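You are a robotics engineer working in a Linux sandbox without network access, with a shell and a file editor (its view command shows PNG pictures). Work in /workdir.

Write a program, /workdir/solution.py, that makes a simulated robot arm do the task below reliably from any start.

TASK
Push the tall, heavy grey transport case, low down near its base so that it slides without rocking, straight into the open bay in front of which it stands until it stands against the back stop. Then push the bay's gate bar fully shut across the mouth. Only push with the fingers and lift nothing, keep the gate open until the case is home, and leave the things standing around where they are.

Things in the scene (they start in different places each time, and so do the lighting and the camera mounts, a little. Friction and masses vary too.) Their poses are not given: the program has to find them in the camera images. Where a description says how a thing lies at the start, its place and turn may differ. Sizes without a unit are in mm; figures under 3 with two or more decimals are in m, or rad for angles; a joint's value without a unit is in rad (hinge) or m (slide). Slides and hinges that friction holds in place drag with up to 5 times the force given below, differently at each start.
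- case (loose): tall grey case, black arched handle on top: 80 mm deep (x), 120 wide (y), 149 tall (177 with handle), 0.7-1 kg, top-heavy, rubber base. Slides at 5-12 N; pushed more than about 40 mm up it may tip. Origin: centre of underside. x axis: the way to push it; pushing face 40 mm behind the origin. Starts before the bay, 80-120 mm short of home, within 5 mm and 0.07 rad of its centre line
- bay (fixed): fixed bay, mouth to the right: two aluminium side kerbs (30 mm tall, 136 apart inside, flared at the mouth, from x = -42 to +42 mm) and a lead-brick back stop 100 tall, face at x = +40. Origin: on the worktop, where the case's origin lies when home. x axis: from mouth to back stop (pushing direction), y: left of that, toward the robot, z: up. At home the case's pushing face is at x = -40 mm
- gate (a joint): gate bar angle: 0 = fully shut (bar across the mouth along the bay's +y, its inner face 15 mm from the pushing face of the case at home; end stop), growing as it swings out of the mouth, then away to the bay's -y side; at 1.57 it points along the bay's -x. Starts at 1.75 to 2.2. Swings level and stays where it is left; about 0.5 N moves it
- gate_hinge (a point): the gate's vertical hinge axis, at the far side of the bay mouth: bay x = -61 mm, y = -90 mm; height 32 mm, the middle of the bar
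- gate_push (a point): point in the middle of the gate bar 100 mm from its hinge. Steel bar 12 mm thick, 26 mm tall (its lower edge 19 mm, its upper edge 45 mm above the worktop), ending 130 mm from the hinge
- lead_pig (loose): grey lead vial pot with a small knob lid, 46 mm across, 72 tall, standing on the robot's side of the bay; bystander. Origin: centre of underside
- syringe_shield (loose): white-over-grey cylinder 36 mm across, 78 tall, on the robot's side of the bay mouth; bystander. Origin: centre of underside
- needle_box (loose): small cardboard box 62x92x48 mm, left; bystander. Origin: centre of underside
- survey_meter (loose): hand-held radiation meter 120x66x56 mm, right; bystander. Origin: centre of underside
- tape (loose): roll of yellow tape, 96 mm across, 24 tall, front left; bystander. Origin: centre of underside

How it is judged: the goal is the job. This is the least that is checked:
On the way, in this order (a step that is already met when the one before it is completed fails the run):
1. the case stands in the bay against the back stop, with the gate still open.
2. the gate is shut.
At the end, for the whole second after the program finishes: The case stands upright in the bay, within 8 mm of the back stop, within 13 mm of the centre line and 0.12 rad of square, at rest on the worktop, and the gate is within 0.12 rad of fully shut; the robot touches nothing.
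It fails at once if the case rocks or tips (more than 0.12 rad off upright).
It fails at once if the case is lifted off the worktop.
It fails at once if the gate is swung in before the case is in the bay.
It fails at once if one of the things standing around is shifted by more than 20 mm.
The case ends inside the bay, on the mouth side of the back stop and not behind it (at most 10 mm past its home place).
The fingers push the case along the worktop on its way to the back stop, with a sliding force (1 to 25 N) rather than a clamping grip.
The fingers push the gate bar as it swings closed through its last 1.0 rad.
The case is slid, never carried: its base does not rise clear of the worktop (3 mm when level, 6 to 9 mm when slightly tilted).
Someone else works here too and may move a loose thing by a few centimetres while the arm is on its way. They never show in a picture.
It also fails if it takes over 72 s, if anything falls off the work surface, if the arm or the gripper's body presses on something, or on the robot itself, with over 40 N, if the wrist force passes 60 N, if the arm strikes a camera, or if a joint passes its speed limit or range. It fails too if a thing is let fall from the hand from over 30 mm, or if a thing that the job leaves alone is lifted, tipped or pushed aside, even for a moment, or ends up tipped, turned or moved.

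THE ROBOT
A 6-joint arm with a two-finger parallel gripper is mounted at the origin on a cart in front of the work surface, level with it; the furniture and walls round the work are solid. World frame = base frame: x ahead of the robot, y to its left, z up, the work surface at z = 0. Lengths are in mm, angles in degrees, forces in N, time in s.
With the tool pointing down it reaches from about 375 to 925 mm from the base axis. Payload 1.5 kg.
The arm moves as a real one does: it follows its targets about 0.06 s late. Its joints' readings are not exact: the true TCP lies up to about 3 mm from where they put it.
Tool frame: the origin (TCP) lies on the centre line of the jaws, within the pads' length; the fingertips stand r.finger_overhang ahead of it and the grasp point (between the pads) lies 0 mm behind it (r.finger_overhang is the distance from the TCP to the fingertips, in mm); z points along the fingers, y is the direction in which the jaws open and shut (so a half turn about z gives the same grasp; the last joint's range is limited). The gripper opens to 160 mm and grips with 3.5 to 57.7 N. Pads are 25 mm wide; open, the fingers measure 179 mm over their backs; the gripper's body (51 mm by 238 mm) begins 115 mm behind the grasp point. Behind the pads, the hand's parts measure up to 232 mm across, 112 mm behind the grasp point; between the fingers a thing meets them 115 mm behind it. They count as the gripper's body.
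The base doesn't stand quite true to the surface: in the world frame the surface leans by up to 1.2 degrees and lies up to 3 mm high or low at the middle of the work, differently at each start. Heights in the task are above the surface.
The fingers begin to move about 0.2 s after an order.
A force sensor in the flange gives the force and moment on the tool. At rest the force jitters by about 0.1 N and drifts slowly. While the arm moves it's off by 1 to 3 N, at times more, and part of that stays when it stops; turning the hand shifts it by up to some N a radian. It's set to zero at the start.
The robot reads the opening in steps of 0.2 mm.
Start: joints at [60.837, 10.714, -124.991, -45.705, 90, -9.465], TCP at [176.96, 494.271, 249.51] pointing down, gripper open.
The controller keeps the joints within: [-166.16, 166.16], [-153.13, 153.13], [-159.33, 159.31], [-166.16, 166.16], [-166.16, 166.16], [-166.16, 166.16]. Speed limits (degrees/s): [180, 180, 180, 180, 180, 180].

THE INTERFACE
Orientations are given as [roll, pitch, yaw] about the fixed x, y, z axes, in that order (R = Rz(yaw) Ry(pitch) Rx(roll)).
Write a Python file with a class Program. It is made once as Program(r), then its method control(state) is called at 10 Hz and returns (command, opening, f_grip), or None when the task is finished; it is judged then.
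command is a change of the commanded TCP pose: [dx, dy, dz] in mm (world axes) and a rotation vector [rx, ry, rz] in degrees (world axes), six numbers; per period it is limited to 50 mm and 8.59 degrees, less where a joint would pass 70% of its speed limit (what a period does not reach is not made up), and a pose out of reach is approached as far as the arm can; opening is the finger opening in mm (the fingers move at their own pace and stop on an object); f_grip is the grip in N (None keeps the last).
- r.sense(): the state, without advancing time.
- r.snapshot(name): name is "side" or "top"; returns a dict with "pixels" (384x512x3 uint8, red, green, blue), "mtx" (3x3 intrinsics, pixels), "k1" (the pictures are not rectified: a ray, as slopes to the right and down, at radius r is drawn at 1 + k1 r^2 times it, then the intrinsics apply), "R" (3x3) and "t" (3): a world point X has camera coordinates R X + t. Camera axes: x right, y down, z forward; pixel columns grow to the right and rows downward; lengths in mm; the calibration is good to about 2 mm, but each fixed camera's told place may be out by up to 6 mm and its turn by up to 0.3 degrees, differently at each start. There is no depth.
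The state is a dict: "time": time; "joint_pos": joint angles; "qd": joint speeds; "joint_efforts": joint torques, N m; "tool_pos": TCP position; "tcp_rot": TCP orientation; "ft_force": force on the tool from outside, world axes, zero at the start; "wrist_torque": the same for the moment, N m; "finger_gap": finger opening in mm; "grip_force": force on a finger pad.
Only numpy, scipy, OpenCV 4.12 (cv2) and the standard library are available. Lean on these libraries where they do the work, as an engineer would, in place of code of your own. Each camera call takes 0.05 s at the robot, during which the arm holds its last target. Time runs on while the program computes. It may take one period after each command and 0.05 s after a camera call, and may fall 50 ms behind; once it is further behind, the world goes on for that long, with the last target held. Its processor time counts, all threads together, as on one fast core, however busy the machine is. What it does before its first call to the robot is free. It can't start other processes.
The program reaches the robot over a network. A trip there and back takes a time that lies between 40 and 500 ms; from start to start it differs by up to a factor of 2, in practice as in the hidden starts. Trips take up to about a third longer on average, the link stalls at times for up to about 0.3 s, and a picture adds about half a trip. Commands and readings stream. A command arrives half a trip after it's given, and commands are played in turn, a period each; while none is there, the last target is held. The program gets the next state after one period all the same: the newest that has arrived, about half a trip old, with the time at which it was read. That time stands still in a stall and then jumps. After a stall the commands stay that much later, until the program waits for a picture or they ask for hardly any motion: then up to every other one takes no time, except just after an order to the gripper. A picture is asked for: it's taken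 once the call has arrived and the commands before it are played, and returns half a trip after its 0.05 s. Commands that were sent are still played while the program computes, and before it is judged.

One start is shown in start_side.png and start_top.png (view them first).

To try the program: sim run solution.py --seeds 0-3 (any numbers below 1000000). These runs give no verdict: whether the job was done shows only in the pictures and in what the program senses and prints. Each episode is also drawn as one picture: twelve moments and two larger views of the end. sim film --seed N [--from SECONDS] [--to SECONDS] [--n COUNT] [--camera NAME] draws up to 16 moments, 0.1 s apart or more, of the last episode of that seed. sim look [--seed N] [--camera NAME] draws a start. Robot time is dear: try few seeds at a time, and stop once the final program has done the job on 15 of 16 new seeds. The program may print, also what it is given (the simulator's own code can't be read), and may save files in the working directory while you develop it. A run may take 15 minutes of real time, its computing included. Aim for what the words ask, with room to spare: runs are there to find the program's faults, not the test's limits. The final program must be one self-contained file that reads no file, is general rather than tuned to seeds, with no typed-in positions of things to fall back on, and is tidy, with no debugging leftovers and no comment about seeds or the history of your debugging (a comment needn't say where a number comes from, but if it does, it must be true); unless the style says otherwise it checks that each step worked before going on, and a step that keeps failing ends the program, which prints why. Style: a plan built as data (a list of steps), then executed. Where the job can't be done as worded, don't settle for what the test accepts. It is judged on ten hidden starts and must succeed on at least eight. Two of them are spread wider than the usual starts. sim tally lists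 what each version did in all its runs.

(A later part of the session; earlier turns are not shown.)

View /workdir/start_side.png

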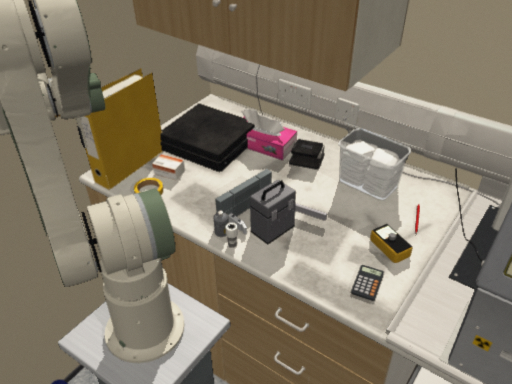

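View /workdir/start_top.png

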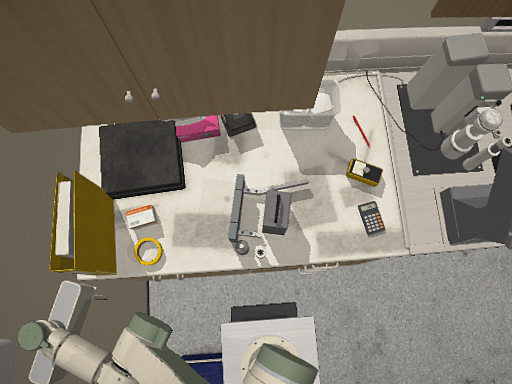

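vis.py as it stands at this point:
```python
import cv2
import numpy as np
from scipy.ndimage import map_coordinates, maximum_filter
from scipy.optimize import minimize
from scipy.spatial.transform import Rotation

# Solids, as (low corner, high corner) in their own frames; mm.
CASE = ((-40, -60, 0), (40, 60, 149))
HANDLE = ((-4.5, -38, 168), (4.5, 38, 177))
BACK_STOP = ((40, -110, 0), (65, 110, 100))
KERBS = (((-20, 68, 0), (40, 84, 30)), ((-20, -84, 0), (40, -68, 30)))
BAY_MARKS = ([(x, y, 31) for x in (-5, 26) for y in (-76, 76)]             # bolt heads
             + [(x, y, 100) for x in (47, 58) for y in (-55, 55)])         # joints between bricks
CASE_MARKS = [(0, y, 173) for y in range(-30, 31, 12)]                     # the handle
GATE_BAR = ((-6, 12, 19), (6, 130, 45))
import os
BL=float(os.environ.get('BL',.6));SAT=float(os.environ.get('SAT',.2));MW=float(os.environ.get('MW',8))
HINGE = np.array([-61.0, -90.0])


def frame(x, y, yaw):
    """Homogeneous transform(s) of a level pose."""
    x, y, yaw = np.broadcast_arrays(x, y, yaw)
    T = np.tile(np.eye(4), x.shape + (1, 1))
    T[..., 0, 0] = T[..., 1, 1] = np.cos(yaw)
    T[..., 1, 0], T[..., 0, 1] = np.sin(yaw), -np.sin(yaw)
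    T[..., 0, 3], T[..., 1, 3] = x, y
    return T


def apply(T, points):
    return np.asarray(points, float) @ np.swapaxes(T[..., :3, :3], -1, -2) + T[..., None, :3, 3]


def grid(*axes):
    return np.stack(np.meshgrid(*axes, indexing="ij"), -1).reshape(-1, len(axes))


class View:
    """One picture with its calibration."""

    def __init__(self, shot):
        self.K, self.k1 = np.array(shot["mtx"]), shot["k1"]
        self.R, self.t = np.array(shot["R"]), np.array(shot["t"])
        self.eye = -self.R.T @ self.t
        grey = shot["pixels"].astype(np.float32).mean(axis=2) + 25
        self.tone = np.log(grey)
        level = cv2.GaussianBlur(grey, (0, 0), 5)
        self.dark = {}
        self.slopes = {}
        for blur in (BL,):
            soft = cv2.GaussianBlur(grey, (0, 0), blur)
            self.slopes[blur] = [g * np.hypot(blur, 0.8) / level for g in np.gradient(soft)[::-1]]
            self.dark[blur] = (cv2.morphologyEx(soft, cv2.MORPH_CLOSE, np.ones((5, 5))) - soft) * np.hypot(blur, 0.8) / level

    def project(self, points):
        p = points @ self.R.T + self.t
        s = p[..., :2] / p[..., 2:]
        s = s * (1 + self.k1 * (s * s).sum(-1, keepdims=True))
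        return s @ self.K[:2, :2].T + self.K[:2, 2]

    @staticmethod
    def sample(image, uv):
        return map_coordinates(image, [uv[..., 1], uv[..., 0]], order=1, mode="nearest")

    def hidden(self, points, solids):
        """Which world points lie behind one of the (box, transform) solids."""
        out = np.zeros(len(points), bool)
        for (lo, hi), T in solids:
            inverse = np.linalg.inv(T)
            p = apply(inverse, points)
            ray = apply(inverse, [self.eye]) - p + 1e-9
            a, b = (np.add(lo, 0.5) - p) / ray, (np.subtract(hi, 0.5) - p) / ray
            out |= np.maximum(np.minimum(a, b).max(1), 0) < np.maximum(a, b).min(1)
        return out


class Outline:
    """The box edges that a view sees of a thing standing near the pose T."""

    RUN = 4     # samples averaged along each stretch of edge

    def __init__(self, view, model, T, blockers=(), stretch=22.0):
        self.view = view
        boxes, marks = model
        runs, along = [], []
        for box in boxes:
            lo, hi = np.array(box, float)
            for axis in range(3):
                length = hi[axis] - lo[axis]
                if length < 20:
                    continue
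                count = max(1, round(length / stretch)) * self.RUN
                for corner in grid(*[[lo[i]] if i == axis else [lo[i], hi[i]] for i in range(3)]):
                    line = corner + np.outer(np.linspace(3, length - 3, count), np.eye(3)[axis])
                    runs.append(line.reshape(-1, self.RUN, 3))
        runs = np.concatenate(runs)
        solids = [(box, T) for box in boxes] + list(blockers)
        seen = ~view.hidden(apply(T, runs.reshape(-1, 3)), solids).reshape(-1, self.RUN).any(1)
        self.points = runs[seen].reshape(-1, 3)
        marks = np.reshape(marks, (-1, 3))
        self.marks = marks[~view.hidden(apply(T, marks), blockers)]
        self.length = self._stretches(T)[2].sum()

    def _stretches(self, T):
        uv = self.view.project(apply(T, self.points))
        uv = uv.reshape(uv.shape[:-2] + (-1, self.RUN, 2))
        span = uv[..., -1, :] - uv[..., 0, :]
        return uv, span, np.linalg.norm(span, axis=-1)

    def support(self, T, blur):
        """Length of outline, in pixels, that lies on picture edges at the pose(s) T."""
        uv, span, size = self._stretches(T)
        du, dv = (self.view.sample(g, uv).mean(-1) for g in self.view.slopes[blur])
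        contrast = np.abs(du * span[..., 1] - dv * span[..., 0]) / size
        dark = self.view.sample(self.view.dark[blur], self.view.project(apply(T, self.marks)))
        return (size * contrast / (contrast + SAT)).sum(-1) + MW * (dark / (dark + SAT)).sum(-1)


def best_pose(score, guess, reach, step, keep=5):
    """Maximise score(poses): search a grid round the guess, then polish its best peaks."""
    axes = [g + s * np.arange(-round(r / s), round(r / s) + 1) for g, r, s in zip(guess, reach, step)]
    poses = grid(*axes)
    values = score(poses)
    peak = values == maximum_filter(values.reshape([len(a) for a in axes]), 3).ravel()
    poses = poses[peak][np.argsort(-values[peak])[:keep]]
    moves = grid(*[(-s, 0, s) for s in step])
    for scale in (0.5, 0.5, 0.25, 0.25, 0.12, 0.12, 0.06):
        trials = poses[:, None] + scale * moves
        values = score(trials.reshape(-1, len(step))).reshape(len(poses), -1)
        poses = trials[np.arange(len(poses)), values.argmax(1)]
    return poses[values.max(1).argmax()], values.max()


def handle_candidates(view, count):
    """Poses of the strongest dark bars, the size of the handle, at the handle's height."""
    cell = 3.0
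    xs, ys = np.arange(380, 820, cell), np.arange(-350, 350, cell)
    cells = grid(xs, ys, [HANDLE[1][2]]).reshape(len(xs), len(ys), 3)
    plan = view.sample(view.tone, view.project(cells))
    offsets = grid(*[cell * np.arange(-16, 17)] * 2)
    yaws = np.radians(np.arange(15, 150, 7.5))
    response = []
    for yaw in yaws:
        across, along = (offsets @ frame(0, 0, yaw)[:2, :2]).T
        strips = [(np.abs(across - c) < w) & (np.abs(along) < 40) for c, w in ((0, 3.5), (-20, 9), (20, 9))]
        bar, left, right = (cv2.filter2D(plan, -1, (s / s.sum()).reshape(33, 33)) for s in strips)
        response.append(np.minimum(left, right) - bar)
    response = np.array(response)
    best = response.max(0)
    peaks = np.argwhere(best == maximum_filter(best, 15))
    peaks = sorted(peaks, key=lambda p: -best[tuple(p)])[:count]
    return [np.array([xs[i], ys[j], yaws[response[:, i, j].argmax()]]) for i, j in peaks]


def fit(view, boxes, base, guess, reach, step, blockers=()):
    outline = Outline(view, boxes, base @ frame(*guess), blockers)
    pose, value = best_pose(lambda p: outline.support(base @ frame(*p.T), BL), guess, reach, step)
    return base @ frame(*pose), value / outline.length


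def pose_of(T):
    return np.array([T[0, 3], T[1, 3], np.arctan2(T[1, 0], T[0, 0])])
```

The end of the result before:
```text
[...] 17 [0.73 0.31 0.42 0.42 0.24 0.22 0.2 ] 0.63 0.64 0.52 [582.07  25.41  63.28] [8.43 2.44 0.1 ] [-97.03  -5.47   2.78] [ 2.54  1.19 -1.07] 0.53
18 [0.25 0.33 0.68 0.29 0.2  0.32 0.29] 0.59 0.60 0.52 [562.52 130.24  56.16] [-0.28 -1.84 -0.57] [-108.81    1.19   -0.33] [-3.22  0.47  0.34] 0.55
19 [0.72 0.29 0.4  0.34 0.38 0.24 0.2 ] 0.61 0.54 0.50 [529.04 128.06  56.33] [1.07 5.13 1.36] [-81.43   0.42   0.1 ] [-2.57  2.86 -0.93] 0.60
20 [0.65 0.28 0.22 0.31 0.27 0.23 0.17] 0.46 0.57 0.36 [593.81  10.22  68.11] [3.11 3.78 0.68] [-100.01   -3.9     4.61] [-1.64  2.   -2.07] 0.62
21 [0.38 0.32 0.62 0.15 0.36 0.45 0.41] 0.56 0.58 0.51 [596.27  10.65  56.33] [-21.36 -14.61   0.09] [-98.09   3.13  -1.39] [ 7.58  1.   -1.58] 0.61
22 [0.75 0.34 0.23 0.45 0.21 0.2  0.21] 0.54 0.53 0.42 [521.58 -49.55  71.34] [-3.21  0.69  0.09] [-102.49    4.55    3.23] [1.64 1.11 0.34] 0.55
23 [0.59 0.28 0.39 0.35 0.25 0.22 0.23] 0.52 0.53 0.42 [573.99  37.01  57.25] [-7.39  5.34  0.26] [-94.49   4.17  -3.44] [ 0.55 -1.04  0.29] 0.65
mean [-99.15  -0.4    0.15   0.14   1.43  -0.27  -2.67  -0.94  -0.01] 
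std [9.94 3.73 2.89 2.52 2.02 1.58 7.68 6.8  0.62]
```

```bash
cd /workdir; cat > t3.py <<'E'
from vis import *
import pickle,glob
np.set_printoptions(precision=2,suppress=True,linewidth=170)
D=[pickle.load(open(f,'rb')) for f in sorted(glob.glob('data/g_*'))]
V=[(View(d['top']),View(d['side'])) for d in D];F=pickle.load(open('fits.pkl','rb'))
for hx,hy,z0,z1 in [(40,60,0,149),(39,59,0,149),(38,58,0,149),(37,57,0,149),(39,59,3,149),(38,58,3,149),(38,58,3,147),(38,59,3,149)]:
    m=((((-hx,-hy,z0),(hx,hy,z1)),),CASE_MARKS);S=[]
    for (t,s),(C,B,C2,B2) in zip(V,F):
        a,q=fit(t,m,C,(0,0,0),(3,3,.06),(3,3,.03));b,q2=fit(s,m,C2,(0,0,0),(3,3,.06),(3,3,.03))
        ra,rb=pose_of(np.linalg.inv(B)@a),pose_of(np.linalg.inv(B2)@b)
        S.append(np.r_[q*10,q2*10,(rb-ra)*[1,1,57.3],ra[1],rb[1],ra[2]*57.3,rb[2]*57.3])
    print(hx,hy,z0,z1,np.mean(S,0),np.std(S,0)[2:])
E
SAT=.4 MW=8 python3 t2.py >/dev/null;SAT=.4 MW=8 python3 t3.py
```

```text
40 60 0 149 [ 4.78  3.89  0.17  1.29 -0.24 -0.3   0.99  0.14 -0.1 ] [2.45 1.66 1.5  3.6  3.61 2.77 3.53]
39 59 0 149 [ 4.79  4.07  0.05  0.95 -0.17  0.44  1.39 -0.22 -0.39] [2.53 1.36 1.16 3.45 3.68 2.59 2.87]
38 58 0 149 [ 4.67  4.12 -0.44  0.56 -0.81  1.19  1.75  0.07 -0.74] [2.15 1.49 1.49 3.33 3.74 2.59 2.52]
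37 57 0 149 [ 4.51  4.07 -1.56 -0.18 -1.15  2.24  2.06  0.49 -0.66] [2.08 1.56 1.81 3.43 3.74 2.5  2.23]
39 59 3 149 [ 4.78  4.11 -1.06  1.36 -0.48  0.63  1.99 -0.08 -0.56] [2.49 1.47 1.2  3.4  3.68 2.53 2.73]
38 58 3 149 [ 4.65  4.14 -1.38  1.03 -0.67  1.31  2.34  0.07 -0.6 ] [2.42 1.6  1.44 3.32 3.76 2.62 2.56]
38 58 3 147 [ 4.62  4.15 -0.77  0.59 -0.79  1.23  1.81  0.09 -0.69] [2.14 1.64 1.44 3.5  3.67 2.59 2.45]
38 59 3 149 [ 4.68  4.12 -1.25  1.21 -0.67  0.83  2.04  0.04 -0.63] [2.39 1.47 1.48 3.31 3.64 2.74 2.6 ]
```

```bash
cd /workdir; cat > solution.py <<'E'
"""Slide the transport case into its bay, then push the gate shut.

The bay, case and gate are found by fitting box outlines to the two camera pictures.
The job is the list PLAN, run step by step. Lengths are in mm, angles in rad, forces in N.
Unless named otherwise, positions are in the bay's frame.
"""
import cv2
import numpy as np
from scipy.ndimage import map_coordinates, maximum_filter
from scipy.spatial.transform import Rotation

# Models: boxes as (low corner, high corner), and points that look dark.
CASE_BOX = ((-39, -59, 0), (39, 59, 149))
STOP_BOX = ((40, -110, 0), (65, 110, 100))
KERB_BOXES = [((-20, 68, 0), (40, 84, 30)), ((-20, -84, 0), (40, -68, 30))]
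HANDLE_Z = 173
CASE = ([CASE_BOX], [(0, y, HANDLE_Z) for y in range(-30, 31, 12)])
BAY = ([STOP_BOX] + KERB_BOXES,
       [(x, y, 31) for x in (-5, 26) for y in (-76, 76)]          # bolt heads
       + [(x, y, 100) for x in (47, 58) for y in (-55, 55)])      # joints between bricks
GATE = ([((-6, 12, 19), (6, 130, 45))], [])
HINGE = np.array([-61.0, -90.0])
FACE = 40.0             # from the case's origin back to its pushing face

# The hand, in the tool frame.
HAND_BOXES = [((-28, -121, -200), (28, 121, -110)), ((-50, -50, -420), (50, 50, -200))]
PAD_HALF_WIDTH = 12.5

PERIOD = 0.1
LEAN = np.radians(30)   # the hand leans back so that its body clears the tall case
PUSH_Z = 24.0
PUSH_OPENING = 64.0
STANDOFF = 45.0
GATE_Z = 30.0
GATE_RADIUS = 85.0
OVER_GATE_Z = 85.0
TRAVEL_Z = 240.0
FORCE_LIMIT = 30.0


class StepFailed(Exception):
    pass


# ---------------------------------------------------------------- geometry

def frame(x, y, yaw):
    """Homogeneous transform(s) of level pose(s)."""
    x, y, yaw = np.broadcast_arrays(x, y, yaw)
    T = np.tile(np.eye(4), x.shape + (1, 1))
    T[..., 0, 0] = T[..., 1, 1] = np.cos(yaw)
    T[..., 1, 0], T[..., 0, 1] = np.sin(yaw), -np.sin(yaw)
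    T[..., 0, 3], T[..., 1, 3] = x, y
    return T


def pose_of(T):
    return np.array([T[0, 3], T[1, 3], np.arctan2(T[1, 0], T[0, 0])])


def apply(T, points):
    return np.asarray(points, float) @ np.swapaxes(T[..., :3, :3], -1, -2) + T[..., None, :3, 3]


def grid(*axes):
    return np.stack(np.meshgrid(*axes, indexing="ij"), -1).reshape(-1, len(axes))


# ---------------------------------------------------------------- vision

def sample(image, uv):
    return map_coordinates(image, [uv[..., 1], uv[..., 0]], order=1, mode="nearest")


class View:
    """One picture with its calibration."""

    def __init__(self, shot):
        self.K, self.k1 = np.array(shot["mtx"]), shot["k1"]
        self.R, self.t = np.array(shot["R"]), np.array(shot["t"])
        self.eye = -self.R.T @ self.t
        self.grey = shot["pixels"].astype(np.float32).mean(axis=2) + 25
        level = cv2.GaussianBlur(self.grey, (0, 0), 5)
        soft = cv2.GaussianBlur(self.grey, (0, 0), 0.6)
        self.dv, self.du = np.gradient(soft) / level
        self.dark = cv2.morphologyEx(soft, cv2.MORPH_BLACKHAT, np.ones((5, 5))) / level

    def project(self, points):
        p = points @ self.R.T + self.t
        s = p[..., :2] / p[..., 2:]
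        s = s * (1 + self.k1 * (s * s).sum(-1, keepdims=True))
        return s @ self.K[:2, :2].T + self.K[:2, 2]

    def hidden(self, points, solids):
        """Which world points lie behind one of the (box, transform) solids."""
        out = np.zeros(len(points), bool)
        for (lo, hi), T in solids:
            inverse = np.linalg.inv(T)
            p = apply(inverse, points)
            ray = apply(inverse, [self.eye]) - p + 1e-9
            a, b = (np.add(lo, 0.5) - p) / ray, (np.subtract(hi, 0.5) - p) / ray
            out |= np.maximum(np.minimum(a, b).max(1), 0) < np.maximum(a, b).min(1)
        return out


class Outline:
    """The edges and dark marks that a view shows of a model standing near the pose T."""

    STRETCH, SAMPLES = 22.0, 4      # edges are scored in stretches of a few samples each
    HALF_CONTRAST = 0.3             # the contrast that earns half marks
    MARK_WEIGHT = 8.0               # a mark counts as this many pixels of edge

    def __init__(self, view, model, T, blockers=()):
        boxes, marks = model
        stretches = []
        for lo, hi in np.array(boxes, float):
            for axis in np.flatnonzero(hi - lo >= 20):
                length = hi[axis] - lo[axis]
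                steps = np.linspace(3, length - 3, round(length / self.STRETCH) * self.SAMPLES)
                for corner in grid(*[[lo[i]] if i == axis else [lo[i], hi[i]] for i in range(3)]):
                    stretches.append(corner + np.outer(steps, np.eye(3)[axis]))
        points, marks = np.concatenate(stretches), np.reshape(marks, (-1, 3))
        hidden = view.hidden(apply(T, points), [(box, T) for box in boxes] + list(blockers))
        self.view = view
        self.points = points[np.repeat(~hidden.reshape(-1, self.SAMPLES).any(1), self.SAMPLES)]
        self.marks = marks[~view.hidden(apply(T, marks), blockers)]

    def match(self, T):
        """How well the picture agrees at the pose(s) T: (marks earned, full marks)."""
        uv = self.view.project(apply(T, self.points))
        uv = uv.reshape(T.shape[:-2] + (len(self.points) // self.SAMPLES, self.SAMPLES, 2))
        span = uv[..., -1, :] - uv[..., 0, :]
        size = np.linalg.norm(span, axis=-1)
        du, dv = sample(self.view.du, uv).mean(-1), sample(self.view.dv, uv).mean(-1)
        edge = np.abs(du * span[..., 1] - dv * span[..., 0]) / size
        dark = sample(self.view.dark, self.view.project(apply(T, self.marks)))
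        earned = ((size * edge / (edge + self.HALF_CONTRAST)).sum(-1)
                  + self.MARK_WEIGHT * (dark / (dark + self.HALF_CONTRAST)).sum(-1))
        return earned, size.sum(-1) + self.MARK_WEIGHT * len(self.marks)


def fit(model, sights, guess, reach, step):
    """Best pose (x, y, yaw) of a model near a guess, and the quality of the match (0 to 1).

    Each sight is (view, frame in which the pose is given, solids that may hide the model).
    """
    outlines = [(Outline(view, model, base @ frame(*guess), solids), base) for view, base, solids in sights]

    def quality(poses):
        earned, full = np.sum([o.match(base @ frame(*poses.T)) for o, base in outlines], axis=0)
        return earned / (full + 10)

    axes = [g + s * np.arange(-round(r / s), round(r / s) + 1) for g, r, s in zip(guess, reach, step)]
    poses = grid(*axes)
    values = quality(poses)
    peak = values == maximum_filter(values.reshape([len(a) for a in axes]), 3).ravel()
    poses = poses[peak][np.argsort(-values[peak])[:4]]
    moves = grid(*[(-s, 0, s) if r else (0,) for r, s in zip(reach, step)])
    for scale in (0.5, 0.5, 0.25, 0.25, 0.12, 0.12, 0.06):
        trials = poses[:, None] + scale * moves
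        values = quality(trials.reshape(-1, 3)).reshape(len(poses), -1)
        poses = trials[np.arange(len(poses)), values.argmax(1)]
    return poses[values.max(1).argmax()], values.max()


def handle_candidates(view, count=8):
    """World poses of the strongest dark bars of the handle's size, over the reachable worktop."""
    cell = 3.0
    xs, ys = np.arange(360, 780, cell), np.arange(-350, 350, cell)
    plan = sample(np.log(view.grey), view.project(grid(xs, ys, [HANDLE_Z]))).reshape(len(xs), -1)
    offsets = grid(*[cell * np.arange(-16, 17)] * 2)
    yaws = np.radians(np.arange(15, 150, 7.5))      # the bay's mouth is to the right
    response = []
    for yaw in yaws:
        across, along = (offsets @ frame(0, 0, yaw)[:2, :2]).T
        strips = [(np.abs(across - c) < w) & (np.abs(along) < 40) for c, w in ((0, 3.5), (-20, 9), (20, 9))]
        bar, left, right = (cv2.filter2D(plan, -1, (s / s.sum()).reshape(33, 33)) for s in strips)
        response.append(np.minimum(left, right) - bar)
    best, turn = np.max(response, axis=0), np.argmax(response, axis=0)
    peaks = sorted(zip(*np.nonzero(best == maximum_filter(best, 15))), key=lambda p: -best[p])
    return [(xs[i], ys[j], yaws[turn[i, j]]) for i, j in peaks[:count]]


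class Scene:
    """Where the bay, the case and the gate are.

    Each camera keeps its own idea of the bay's frame, so that its mounting error cancels
    when the case and the gate are measured against the bay.
    """

    MIN_QUALITY = 0.25

    def __init__(self, views):
        top, side, world = views["top"], views["side"], np.eye(4)
        case, quality = max((fit(CASE, [(top, world, [])], guess, (6, 12, 0.08), (3, 3, 0.04))
                             for guess in handle_candidates(top)), key=lambda found: found[1])
        self.require("case", quality)
        case = frame(*case)
        bay, quality = fit(BAY, [(top, case, [(CASE_BOX, case)])], (100, 0, 0), (45, 30, 0.15), (3, 3, 0.03))
        self.require("bay", quality)
        bay = case @ frame(*bay)
        self.case = pose_of(np.linalg.inv(bay) @ case)

        shift, _ = fit(CASE, [(side, bay, [])], self.case, (30, 30, 0), (3, 3, 1))
        case = bay @ frame(*shift)
        guess = case @ np.linalg.inv(frame(*self.case))
        trim, quality = fit(BAY, [(side, guess, [(CASE_BOX, case)])], (0, 0, 0), (6, 6, 0.02), (3, 3, 0.02))
        self.require("bay from the side", quality)
        self.frames = {"top": bay, "side": guess @ frame(*trim)}
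        self.bay = frame(*(0.7 * pose_of(bay) + 0.3 * pose_of(self.frames["side"])))
        self.gate = None

    def require(self, name, quality):
        if quality < self.MIN_QUALITY:
            raise StepFailed(f"cannot make out the {name} (match {quality:.2f})")

    def sights(self, views, hand, solids):
        return [(views[name], bay, [(box, bay @ T) for box, T in solids] + [(box, hand) for box in HAND_BOXES])
                for name, bay in self.frames.items() if name in views]

    def find_case(self, views, hand, guess, reach):
        sights = self.sights(views, hand, [(STOP_BOX, np.eye(4))])
        case, quality = fit(CASE, sights, guess, reach, (3, 3, 0.04))
        self.require("case", quality)
        self.case = case

    def find_gate(self, views, hand):
        sights = self.sights(views, hand, [(CASE_BOX, frame(*self.case))])
        (_, _, angle), quality = max((fit(GATE, sights, (*HINGE, a), (0, 0, 0.1), (1, 1, 0.02))
                                      for a in np.arange(0, 2.7, 0.2)), key=lambda found: found[1])
        self.require("gate", quality)
        self.gate = angle
E
cat > t4.py <<'E'
from solution import *
import pickle,glob,time
np.set_printoptions(precision=2,suppress=True,linewidth=170)
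D=[pickle.load(open(f,'rb')) for f in sorted(glob.glob('data/g_*'))]
Scene.require=lambda s,n,q:print('%.2f'%q,end=' ')
H=frame(0,500,0);T=[]
for d in D:
    t=time.process_time()
    V={n:View(d[n]) for n in('top','side')};s=Scene(V);t1=time.process_time();c=s.case
    s.find_case(V,H,s.case,(45,45,.2));t2=time.process_time();s.find_gate(V,H);t3=time.process_time()
    print(pose_of(s.bay),c,s.case,'%.2f'%s.gate,np.array([t1-t,t2-t1,t3-t2]))
    im=cv2.resize(d['top']['pixels'][...,::-1],None,fx=3,fy=3,interpolation=cv2.INTER_CUBIC);B=s.frames['top']
    for m,F in((CASE,B@frame(*s.case)),(BAY,B),(GATE,B@frame(*HINGE,s.gate))):
        for p in V['top'].project(apply(F,Outline(V['top'],m,F).points)): cv2.circle(im,tuple(int(a) for a in p*3+1.5),0,(0,0,255))
    u,v=(V['top'].project(apply(B,[(-60,0,50)]))[0]*3).astype(int);T.append(im[v-140:v+140,u-160:u+160])
cv2.imwrite('z.png',cv2.vconcat([cv2.hconcat(T[i:i+6]) for i in range(0,24,6)]))
E
python3 t4.py
```

View /workdir/z.png

```text
0.38 0.36 0.29 0.40 0.25 [534.08  18.01   1.21] [-82.98  -6.13  -0.01] [-82.62  -6.31   0.  ] 2.02 [1.36 1.1  0.07]
0.42 0.33 0.28 0.39 0.24 [579.35  33.84   0.95] [-88.77   3.97   0.04] [-88.77   3.97   0.03] 2.05 [0.92 1.03 0.05]
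0.39 0.37 0.26 0.37 0.24 [572.51 -28.96   0.99] [-97.6    2.15  -0.06] [-98.74   1.4   -0.08] 1.59 [1.01 0.91 0.06]
0.44 0.40 0.31 0.38 0.29 [551.7   77.39   1.05] [-96.62  -0.51   0.02] [-96.44   0.99   0.02] 1.83 [0.79 0.82 0.05]
0.43 0.39 0.29 0.39 0.26 [590.26  19.58   0.98] [-95.83  -2.69  -0.06] [-95.08  -2.12  -0.07] 1.92 [0.96 0.81 0.05]
0.40 0.42 0.34 0.42 0.29 [586.53   2.96   1.07] [-121.41   -0.44   -0.06] [-122.16    0.49   -0.08] 2.12 [0.85 0.96 0.06]
0.45 0.39 0.34 0.40 0.32 [527.21 128.09   1.05] [-110.71    4.73    0.03] [-111.1     5.12    0.03] 2.02 [1.07 0.9  0.07]
0.36 0.34 0.30 0.39 0.26 [559.47  81.01   1.15] [-99.34   3.79   0.05] [-99.16   3.79   0.04] 1.96 [1.   0.98 0.08]
0.44 0.31 0.29 0.41 0.26 [530.36 -81.54   1.29] [-92.81   2.13   0.06] [-92.06   3.45   0.07] 2.18 [1.05 0.74 0.04]
0.42 0.33 0.27 0.39 0.24 [524.69 -53.03   1.3 ] [-86.33  -2.69  -0.  ] [-85.97  -1.01  -0.01] 1.96 [0.78 0.76 0.05]
0.34 0.31 0.24 0.33 0.23 [537.46 -92.43   1.  ] [-102.32   -5.67    0.03] [-102.14   -5.67    0.03] 0.12 [0.8  0.77 0.06]
0.43 0.36 0.23 0.38 0.26 [514.78 -30.81   0.97] [-115.42    6.18   -0.07] [-115.42    5.61   -0.07] 0.01 [0.72 0.62 0.05]
0.45 0.40 0.32 0.43 0.28 [569.18  60.68   1.04] [-106.32   -0.83   -0.04] [-106.14   -0.44   -0.05] 1.93 [0.85 0.72 0.04]
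0.34 0.34 0.28 0.37 0.24 [575.67   5.13   1.06] [-120.47    3.16   -0.06] [-117.65    3.16   -0.1 ] 2.18 [0.74 0.74 0.05]
0.32 0.34 0.27 0.36 0.22 [509.13  35.52   1.35] [-95.15   0.82   0.02] [-94.76   2.68   0.04] 1.83 [0.85 0.7  0.05]
0.37 0.37 0.33 0.38 0.23 [519.68 -10.88   0.97] [-97.79  -4.61  -0.04] [-97.61  -4.61  -0.02] 1.74 [0.74 0.72 0.05]
0.34 0.31 0.28 0.37 0.36 [546.84 -70.05   1.24] [-95.91   0.98  -0.03] [-96.09   1.16  -0.02] -0.04 [0.85 0.71 0.05]
0.41 0.40 0.33 0.42 0.28 [584.57  25.99   1.11] [-97.47  -4.41   0.04] [-94.65  -4.02   0.09] 2.10 [0.84 0.69 0.04]
0.42 0.37 0.32 0.40 0.29 [562.44 129.74   0.98] [-108.85    2.18    0.01] [-109.78    1.61    0.  ] 1.91 [0.74 0.83 0.05]
0.45 0.38 0.31 0.39 0.27 [529.38 129.58   0.99] [-82.     0.79   0.  ] [-82.75   1.75  -0.  ] 2.03 [0.77 0.71 0.05]
0.30 0.28 0.21 0.36 0.20 [595.29  12.07   1.2 ] [-100.48    8.25    0.08] [-101.23   -1.32    0.04] 0.05 [0.84 0.66 0.04]
0.35 0.34 0.32 0.36 0.28 [589.75   6.56   0.98] [-95.71   4.14   0.01] [-92.35   3.78  -0.03] 1.97 [0.66 0.78 0.04]
0.45 0.33 0.26 0.40 0.41 [520.52 -49.38   1.25] [-102.53    4.76    0.04] [-102.14    5.33    0.04] 0.07 [0.83 1.03 0.05]
0.36 0.31 0.25 0.35 0.23 [572.02  38.6    1.  ] [-95.42   3.91  -0.05] [-95.03   3.91  -0.05] 2.03 [0.72 0.72 0.05]
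```

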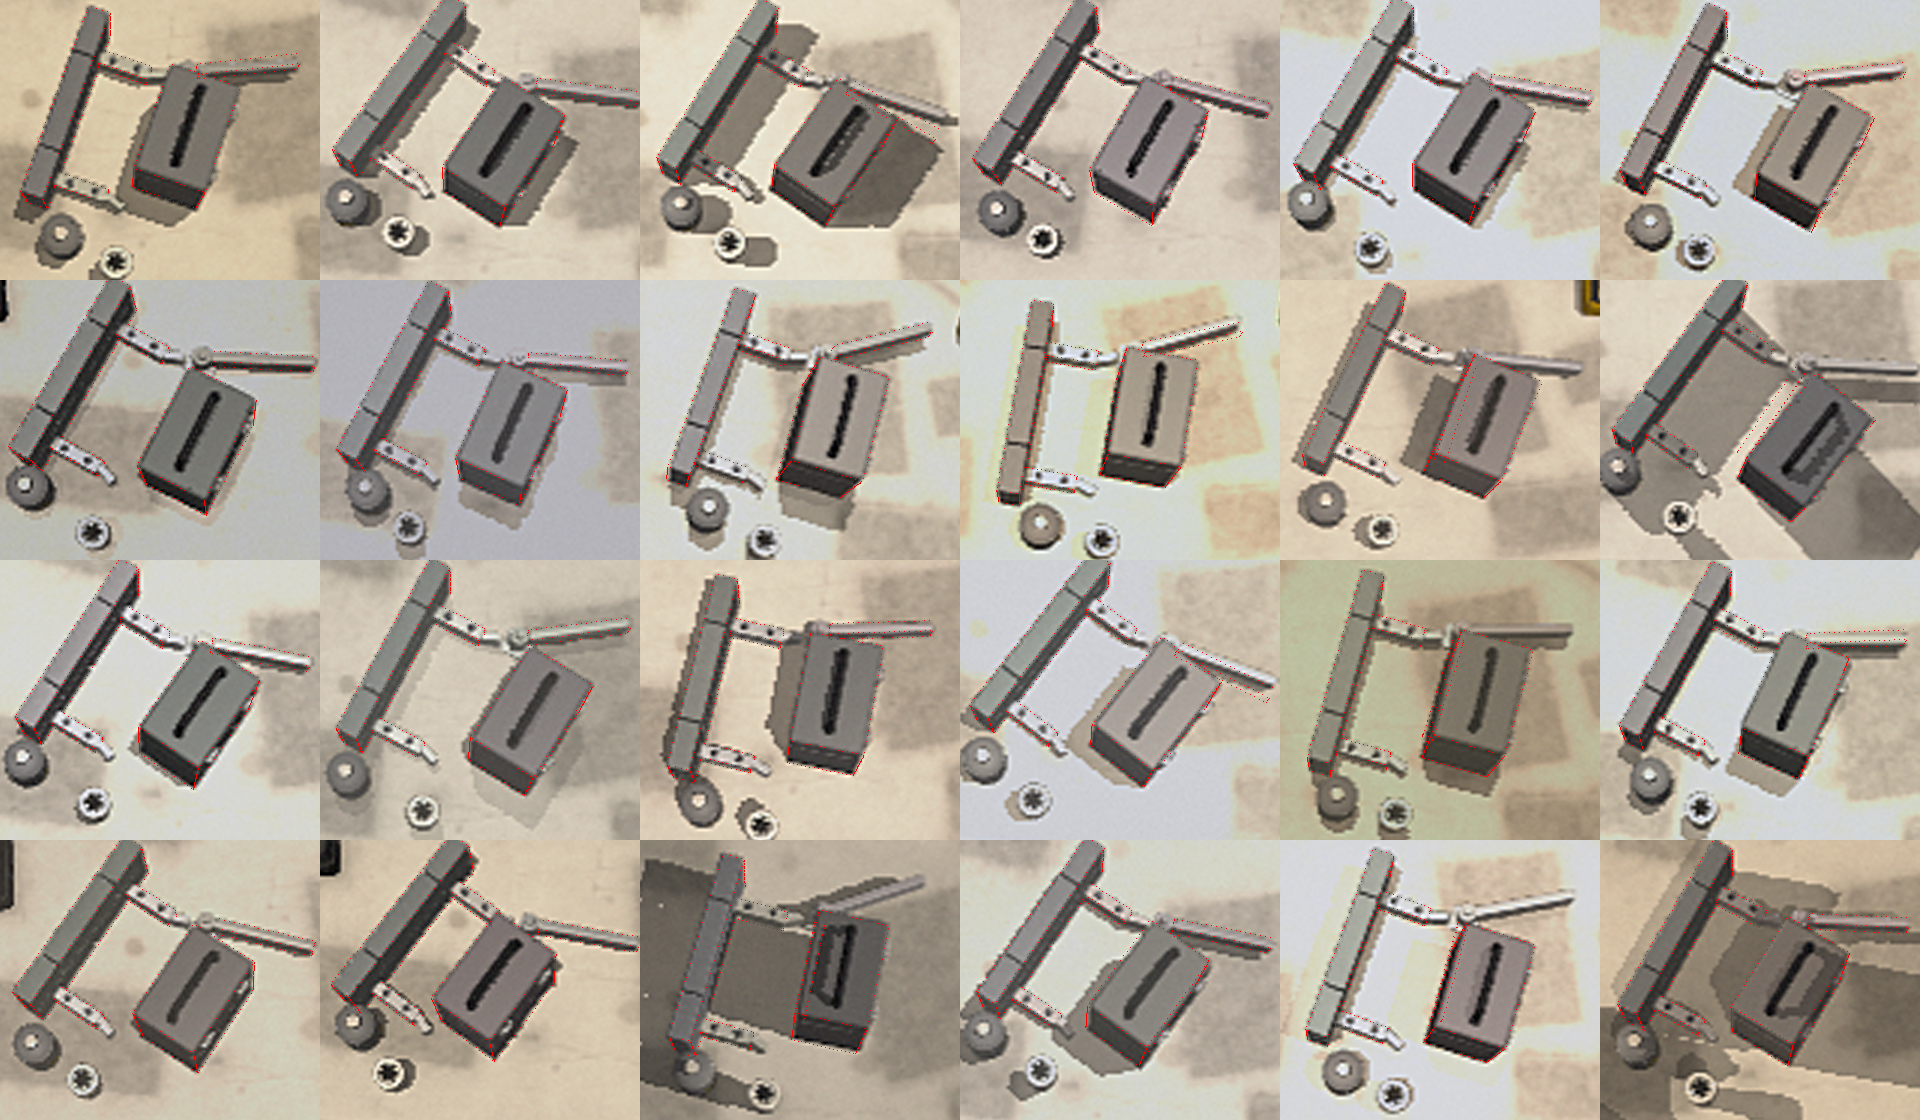

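```bash
cd /workdir; python3 - <<'E'
s=open('solution.py').read()
s=s.replace("MIN_QUALITY = 0.25","MIN_QUALITY = 0.14")
s=s.replace("def find_gate(self, views, hand):","def find_gate(self, views, hand, least, most):").replace("np.arange(0, 2.7, 0.2)","np.arange(least + 0.1, most, 0.2)")
open('head.py','w').write(s)
E
cat > tail.py <<'E'


# ---------------------------------------------------------------- motion

class Arm:
    """Moves of the fingers' leading edge (the tip), as generators of commands."""

    def __init__(self, robot):
        self.robot = robot
        self.state = None
        self.opening = PUSH_OPENING
        self.bay = np.eye(4)
        self.tip_in_tool = np.array([PAD_HALF_WIDTH, 0, robot.finger_overhang])
        self.target = None          # where the commands sent so far will bring the tip

    def hand(self):
        T = np.eye(4)
        T[:3, :3] = Rotation.from_euler("xyz", self.state["tcp_rot"], degrees=True).as_matrix()
        T[:3, 3] = self.state["tool_pos"]
        return T

    def tip(self):
        return apply(np.linalg.inv(self.bay) @ self.hand(), [self.tip_in_tool])[0]

    def force(self):
        return self.bay[:3, :3].T @ self.state["ft_force"]

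    def send(self, shift=(0, 0, 0), turn=(0, 0, 0)):
        yield np.r_[shift, np.degrees(turn)], self.opening, None

    def wait(self, seconds):
        for _ in range(round(seconds / PERIOD)):
            yield from self.send()

    def settle(self):
        """Wait until every command has been played and the arm is at rest."""
        yield from self.wait(0.2)
        self.robot.snapshot("top")      # returns only after the commands before it
        yield from self.send()
        for _ in range(20):
            if np.abs(self.state["qd"]).max() < 0.5:
                break
            yield from self.send()

    def look(self):
        views = {name: View(self.robot.snapshot(name)) for name in ("top", "side")}
        return views, self.hand()

    def follow(self, points, stop=None):
        """Send the tip through the points, one a period. True if stop() ended the move."""
        for point in points:
            if np.linalg.norm(self.force()) > FORCE_LIMIT and stop is None:
                raise StepFailed(f"unexpected force {np.round(self.force())} N")
            if stop and stop():
                return True
            step, self.target = point - self.target, np.array(point)
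            yield from self.send(self.bay[:3, :3] @ step)
        return False

    def line(self, goal, speed, stop=None):
        """A straight move that eases in and out; speed is the mean."""
        count = max(2, int(np.ceil(np.linalg.norm(goal - self.target) / speed / PERIOD)))
        pace = np.minimum(np.minimum(np.arange(1, count + 1), np.arange(count, 0, -1)), 5)
        shares = np.cumsum(pace) / pace.sum()
        return (yield from self.follow(self.target + np.outer(shares, goal - self.target), stop))

    def swing(self, goal, seconds):
        """Bring the tip to a goal while turning the hand into its working lean."""
        start = self.hand()
        end = Rotation.from_matrix(self.bay[:3, :3]) * Rotation.from_euler("xy", [np.pi, -LEAN])
        shift = apply(self.bay, [goal])[0] - end.apply(self.tip_in_tool) - start[:3, 3]
        turn = (end * Rotation.from_matrix(start[:3, :3]).inv()).as_rotvec()
        shares = np.diff((1 - np.cos(np.linspace(0, np.pi, round(seconds / PERIOD) + 1))) / 2)
        for share in shares:
            yield from self.send(share * shift, share * turn)
        yield from self.settle()
        self.target = self.tip()
E
cat head.py tail.py > base.py
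cat > exp.py <<'E'
import pickle,time
exec(open('/workdir/base.py').read())
np.set_printoptions(precision=2,suppress=True,linewidth=170)
class Program:
    def __init__(s,r):
        s.a=Arm(r);s.g=s.run();s.log=[];s.shots=[];s.r=r
        o=r.snapshot
    def control(s,st):
        s.a.state=st
        try:
            c=next(s.g)
            if s.a.target is not None: s.log.append(np.r_[st['time'],s.a.target,s.a.tip(),s.a.force()])
            return c
        except (StopIteration,StepFailed) as e:
            print(repr(e));pickle.dump((s.log,s.shots),open('data/e_%d.pkl'%time.time_ns(),'wb'))
    def look(s,guess,reach):
        sh={n:s.r.snapshot(n) for n in('top','side')};s.shots.append(sh)
        V={n:View(sh[n]) for n in sh};s.sc.find_case(V,s.a.hand(),guess,reach)
        print('%.1f'%s.a.state['time'],'case',s.sc.case,'tip',s.a.tip(),s.a.state['joint_pos'],s.a.state['tcp_rot'])
    def run(s):
        a=s.a
        V,H=a.look();sc=s.sc=Scene(V);a.bay=sc.bay;print(pose_of(sc.bay),sc.case)
        x,y,_=sc.case
        yield from a.swing(np.array([x-FACE-60,y,TRAVEL_Z]),3.5)
        s.look(sc.case,(45,45,.2));x,y,_=sc.case
        yield from a.swing(np.array([x-FACE-STANDOFF,y,90]),1.5)
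        yield from a.line(np.array([x-FACE-STANDOFF,y,PUSH_Z]),70);yield from a.settle()
        s.look(sc.case,(45,45,.2));x,y,_=sc.case
        yield from a.line(np.array([x-FACE-15,y,PUSH_Z]),40)
        yield from a.line(np.array([-FACE-25,0,PUSH_Z]),20);yield from a.settle()
        s.look((-25,0,0),(24,15,.1))
        yield from a.line(a.target+[-sc.case[0]+12,0,0],6,lambda:a.force()[0]<-20);yield from a.settle()
        s.look((0,0,0),(15,15,.1))
        yield from a.line(a.target+[-50,0,0],40);yield from a.settle()
        s.look((0,0,0),(15,15,.1))
E
sim run exp.py --seeds 9-10; ls pics
```

```text
seed 9: ran (26.25 s, 2.37 s of it while the program computed)
  peaks (forces smoothed over 0.04 s; joint_speed as a share of its limit): {'wrist_N': 25.6, 'joint_speed': 0.45}
  printed:
    [530.36 -81.54   1.29] [-92.81   2.13   0.06]
    5.3 case [-92.24   3.06   0.06] tip [-187.26    0.97  245.02] [ -51.39   17.43 -109.1   -17.6   114.75 -129.52] [179.88 -30.79  73.98]
    9.8 case [-92.42   2.85   0.06] tip [-176.89    3.27   23.81] [ -50.39   44.24 -119.68  -55.83  114.36 -128.36] [180.   -30.01  74.04]
    16.3 case [-21.25  -3.75   0.01] tip [-64.96   0.17  23.94] [ -40.3    45.42 -126.92  -68.97  117.11 -117.56] [179.99 -30.    74.02]
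    22.4 case [ 1.68 -4.68  0.02] tip [-42.01  -1.18  23.59] [ -37.5    46.05 -128.21  -73.09  116.55 -114.41] [179.69 -28.64  74.35]
    24.6 case [-2.43 -3.75 -0.06] tip [-82.96   0.18  23.94] [ -42.01   45.07 -125.95  -66.8   116.71 -119.42] [179.99 -30.01  74.02]
    StopIteration()
seed 10: ran (25.6 s, 1.72 s of it while the program computed)
  peaks (forces smoothed over 0.04 s; joint_speed as a share of its limit): {'wrist_N': 28.82, 'joint_speed': 0.48}
  printed:
    [537.46 -92.43   1.  ] [-102.32   -5.67    0.03]
    5.2 case [-101.96   -5.67    0.03] tip [-194.23   -7.31  253.72] [ -56.74    9.64 -121.84  -27.65  117.85 -117.72] [-179.96  -30.85   57.52]
    9.5 case [-102.14   -5.49    0.02] tip [-186.9    -5.5    23.77] [ -55.74   45.3  -131.91  -74.36  117.34 -116.39] [-179.99  -29.99   57.51]
    16.2 case [-25.54  -3.93  -0.03] tip [-64.85   0.31  23.79] [ -42.67   50.11 -135.51  -89.76  119.49 -101.72] [-179.97  -30.02   57.5 ]
    21.9 case [-3.18 -4.89 -0.01] tip [-41.14  -1.33  23.41] [ -39.52   51.31 -135.25  -93.    118.88  -98.13] [179.56 -29.07  57.81]
    24.0 case [-2.82 -5.07 -0.01] tip [-84.97   0.54  23.79] [ -44.96   49.2  -135.52  -87.58  119.24 -104.32] [-179.95  -30.02   57.48]
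    StopIteration()
seed 9 drawn, picture: /workdir/pics/film_26_9.png
seed 10 drawn, picture: /workdir/pics/film_26_10.png
2 run
film_26_10.png
film_26_9.png
look_1.png
```

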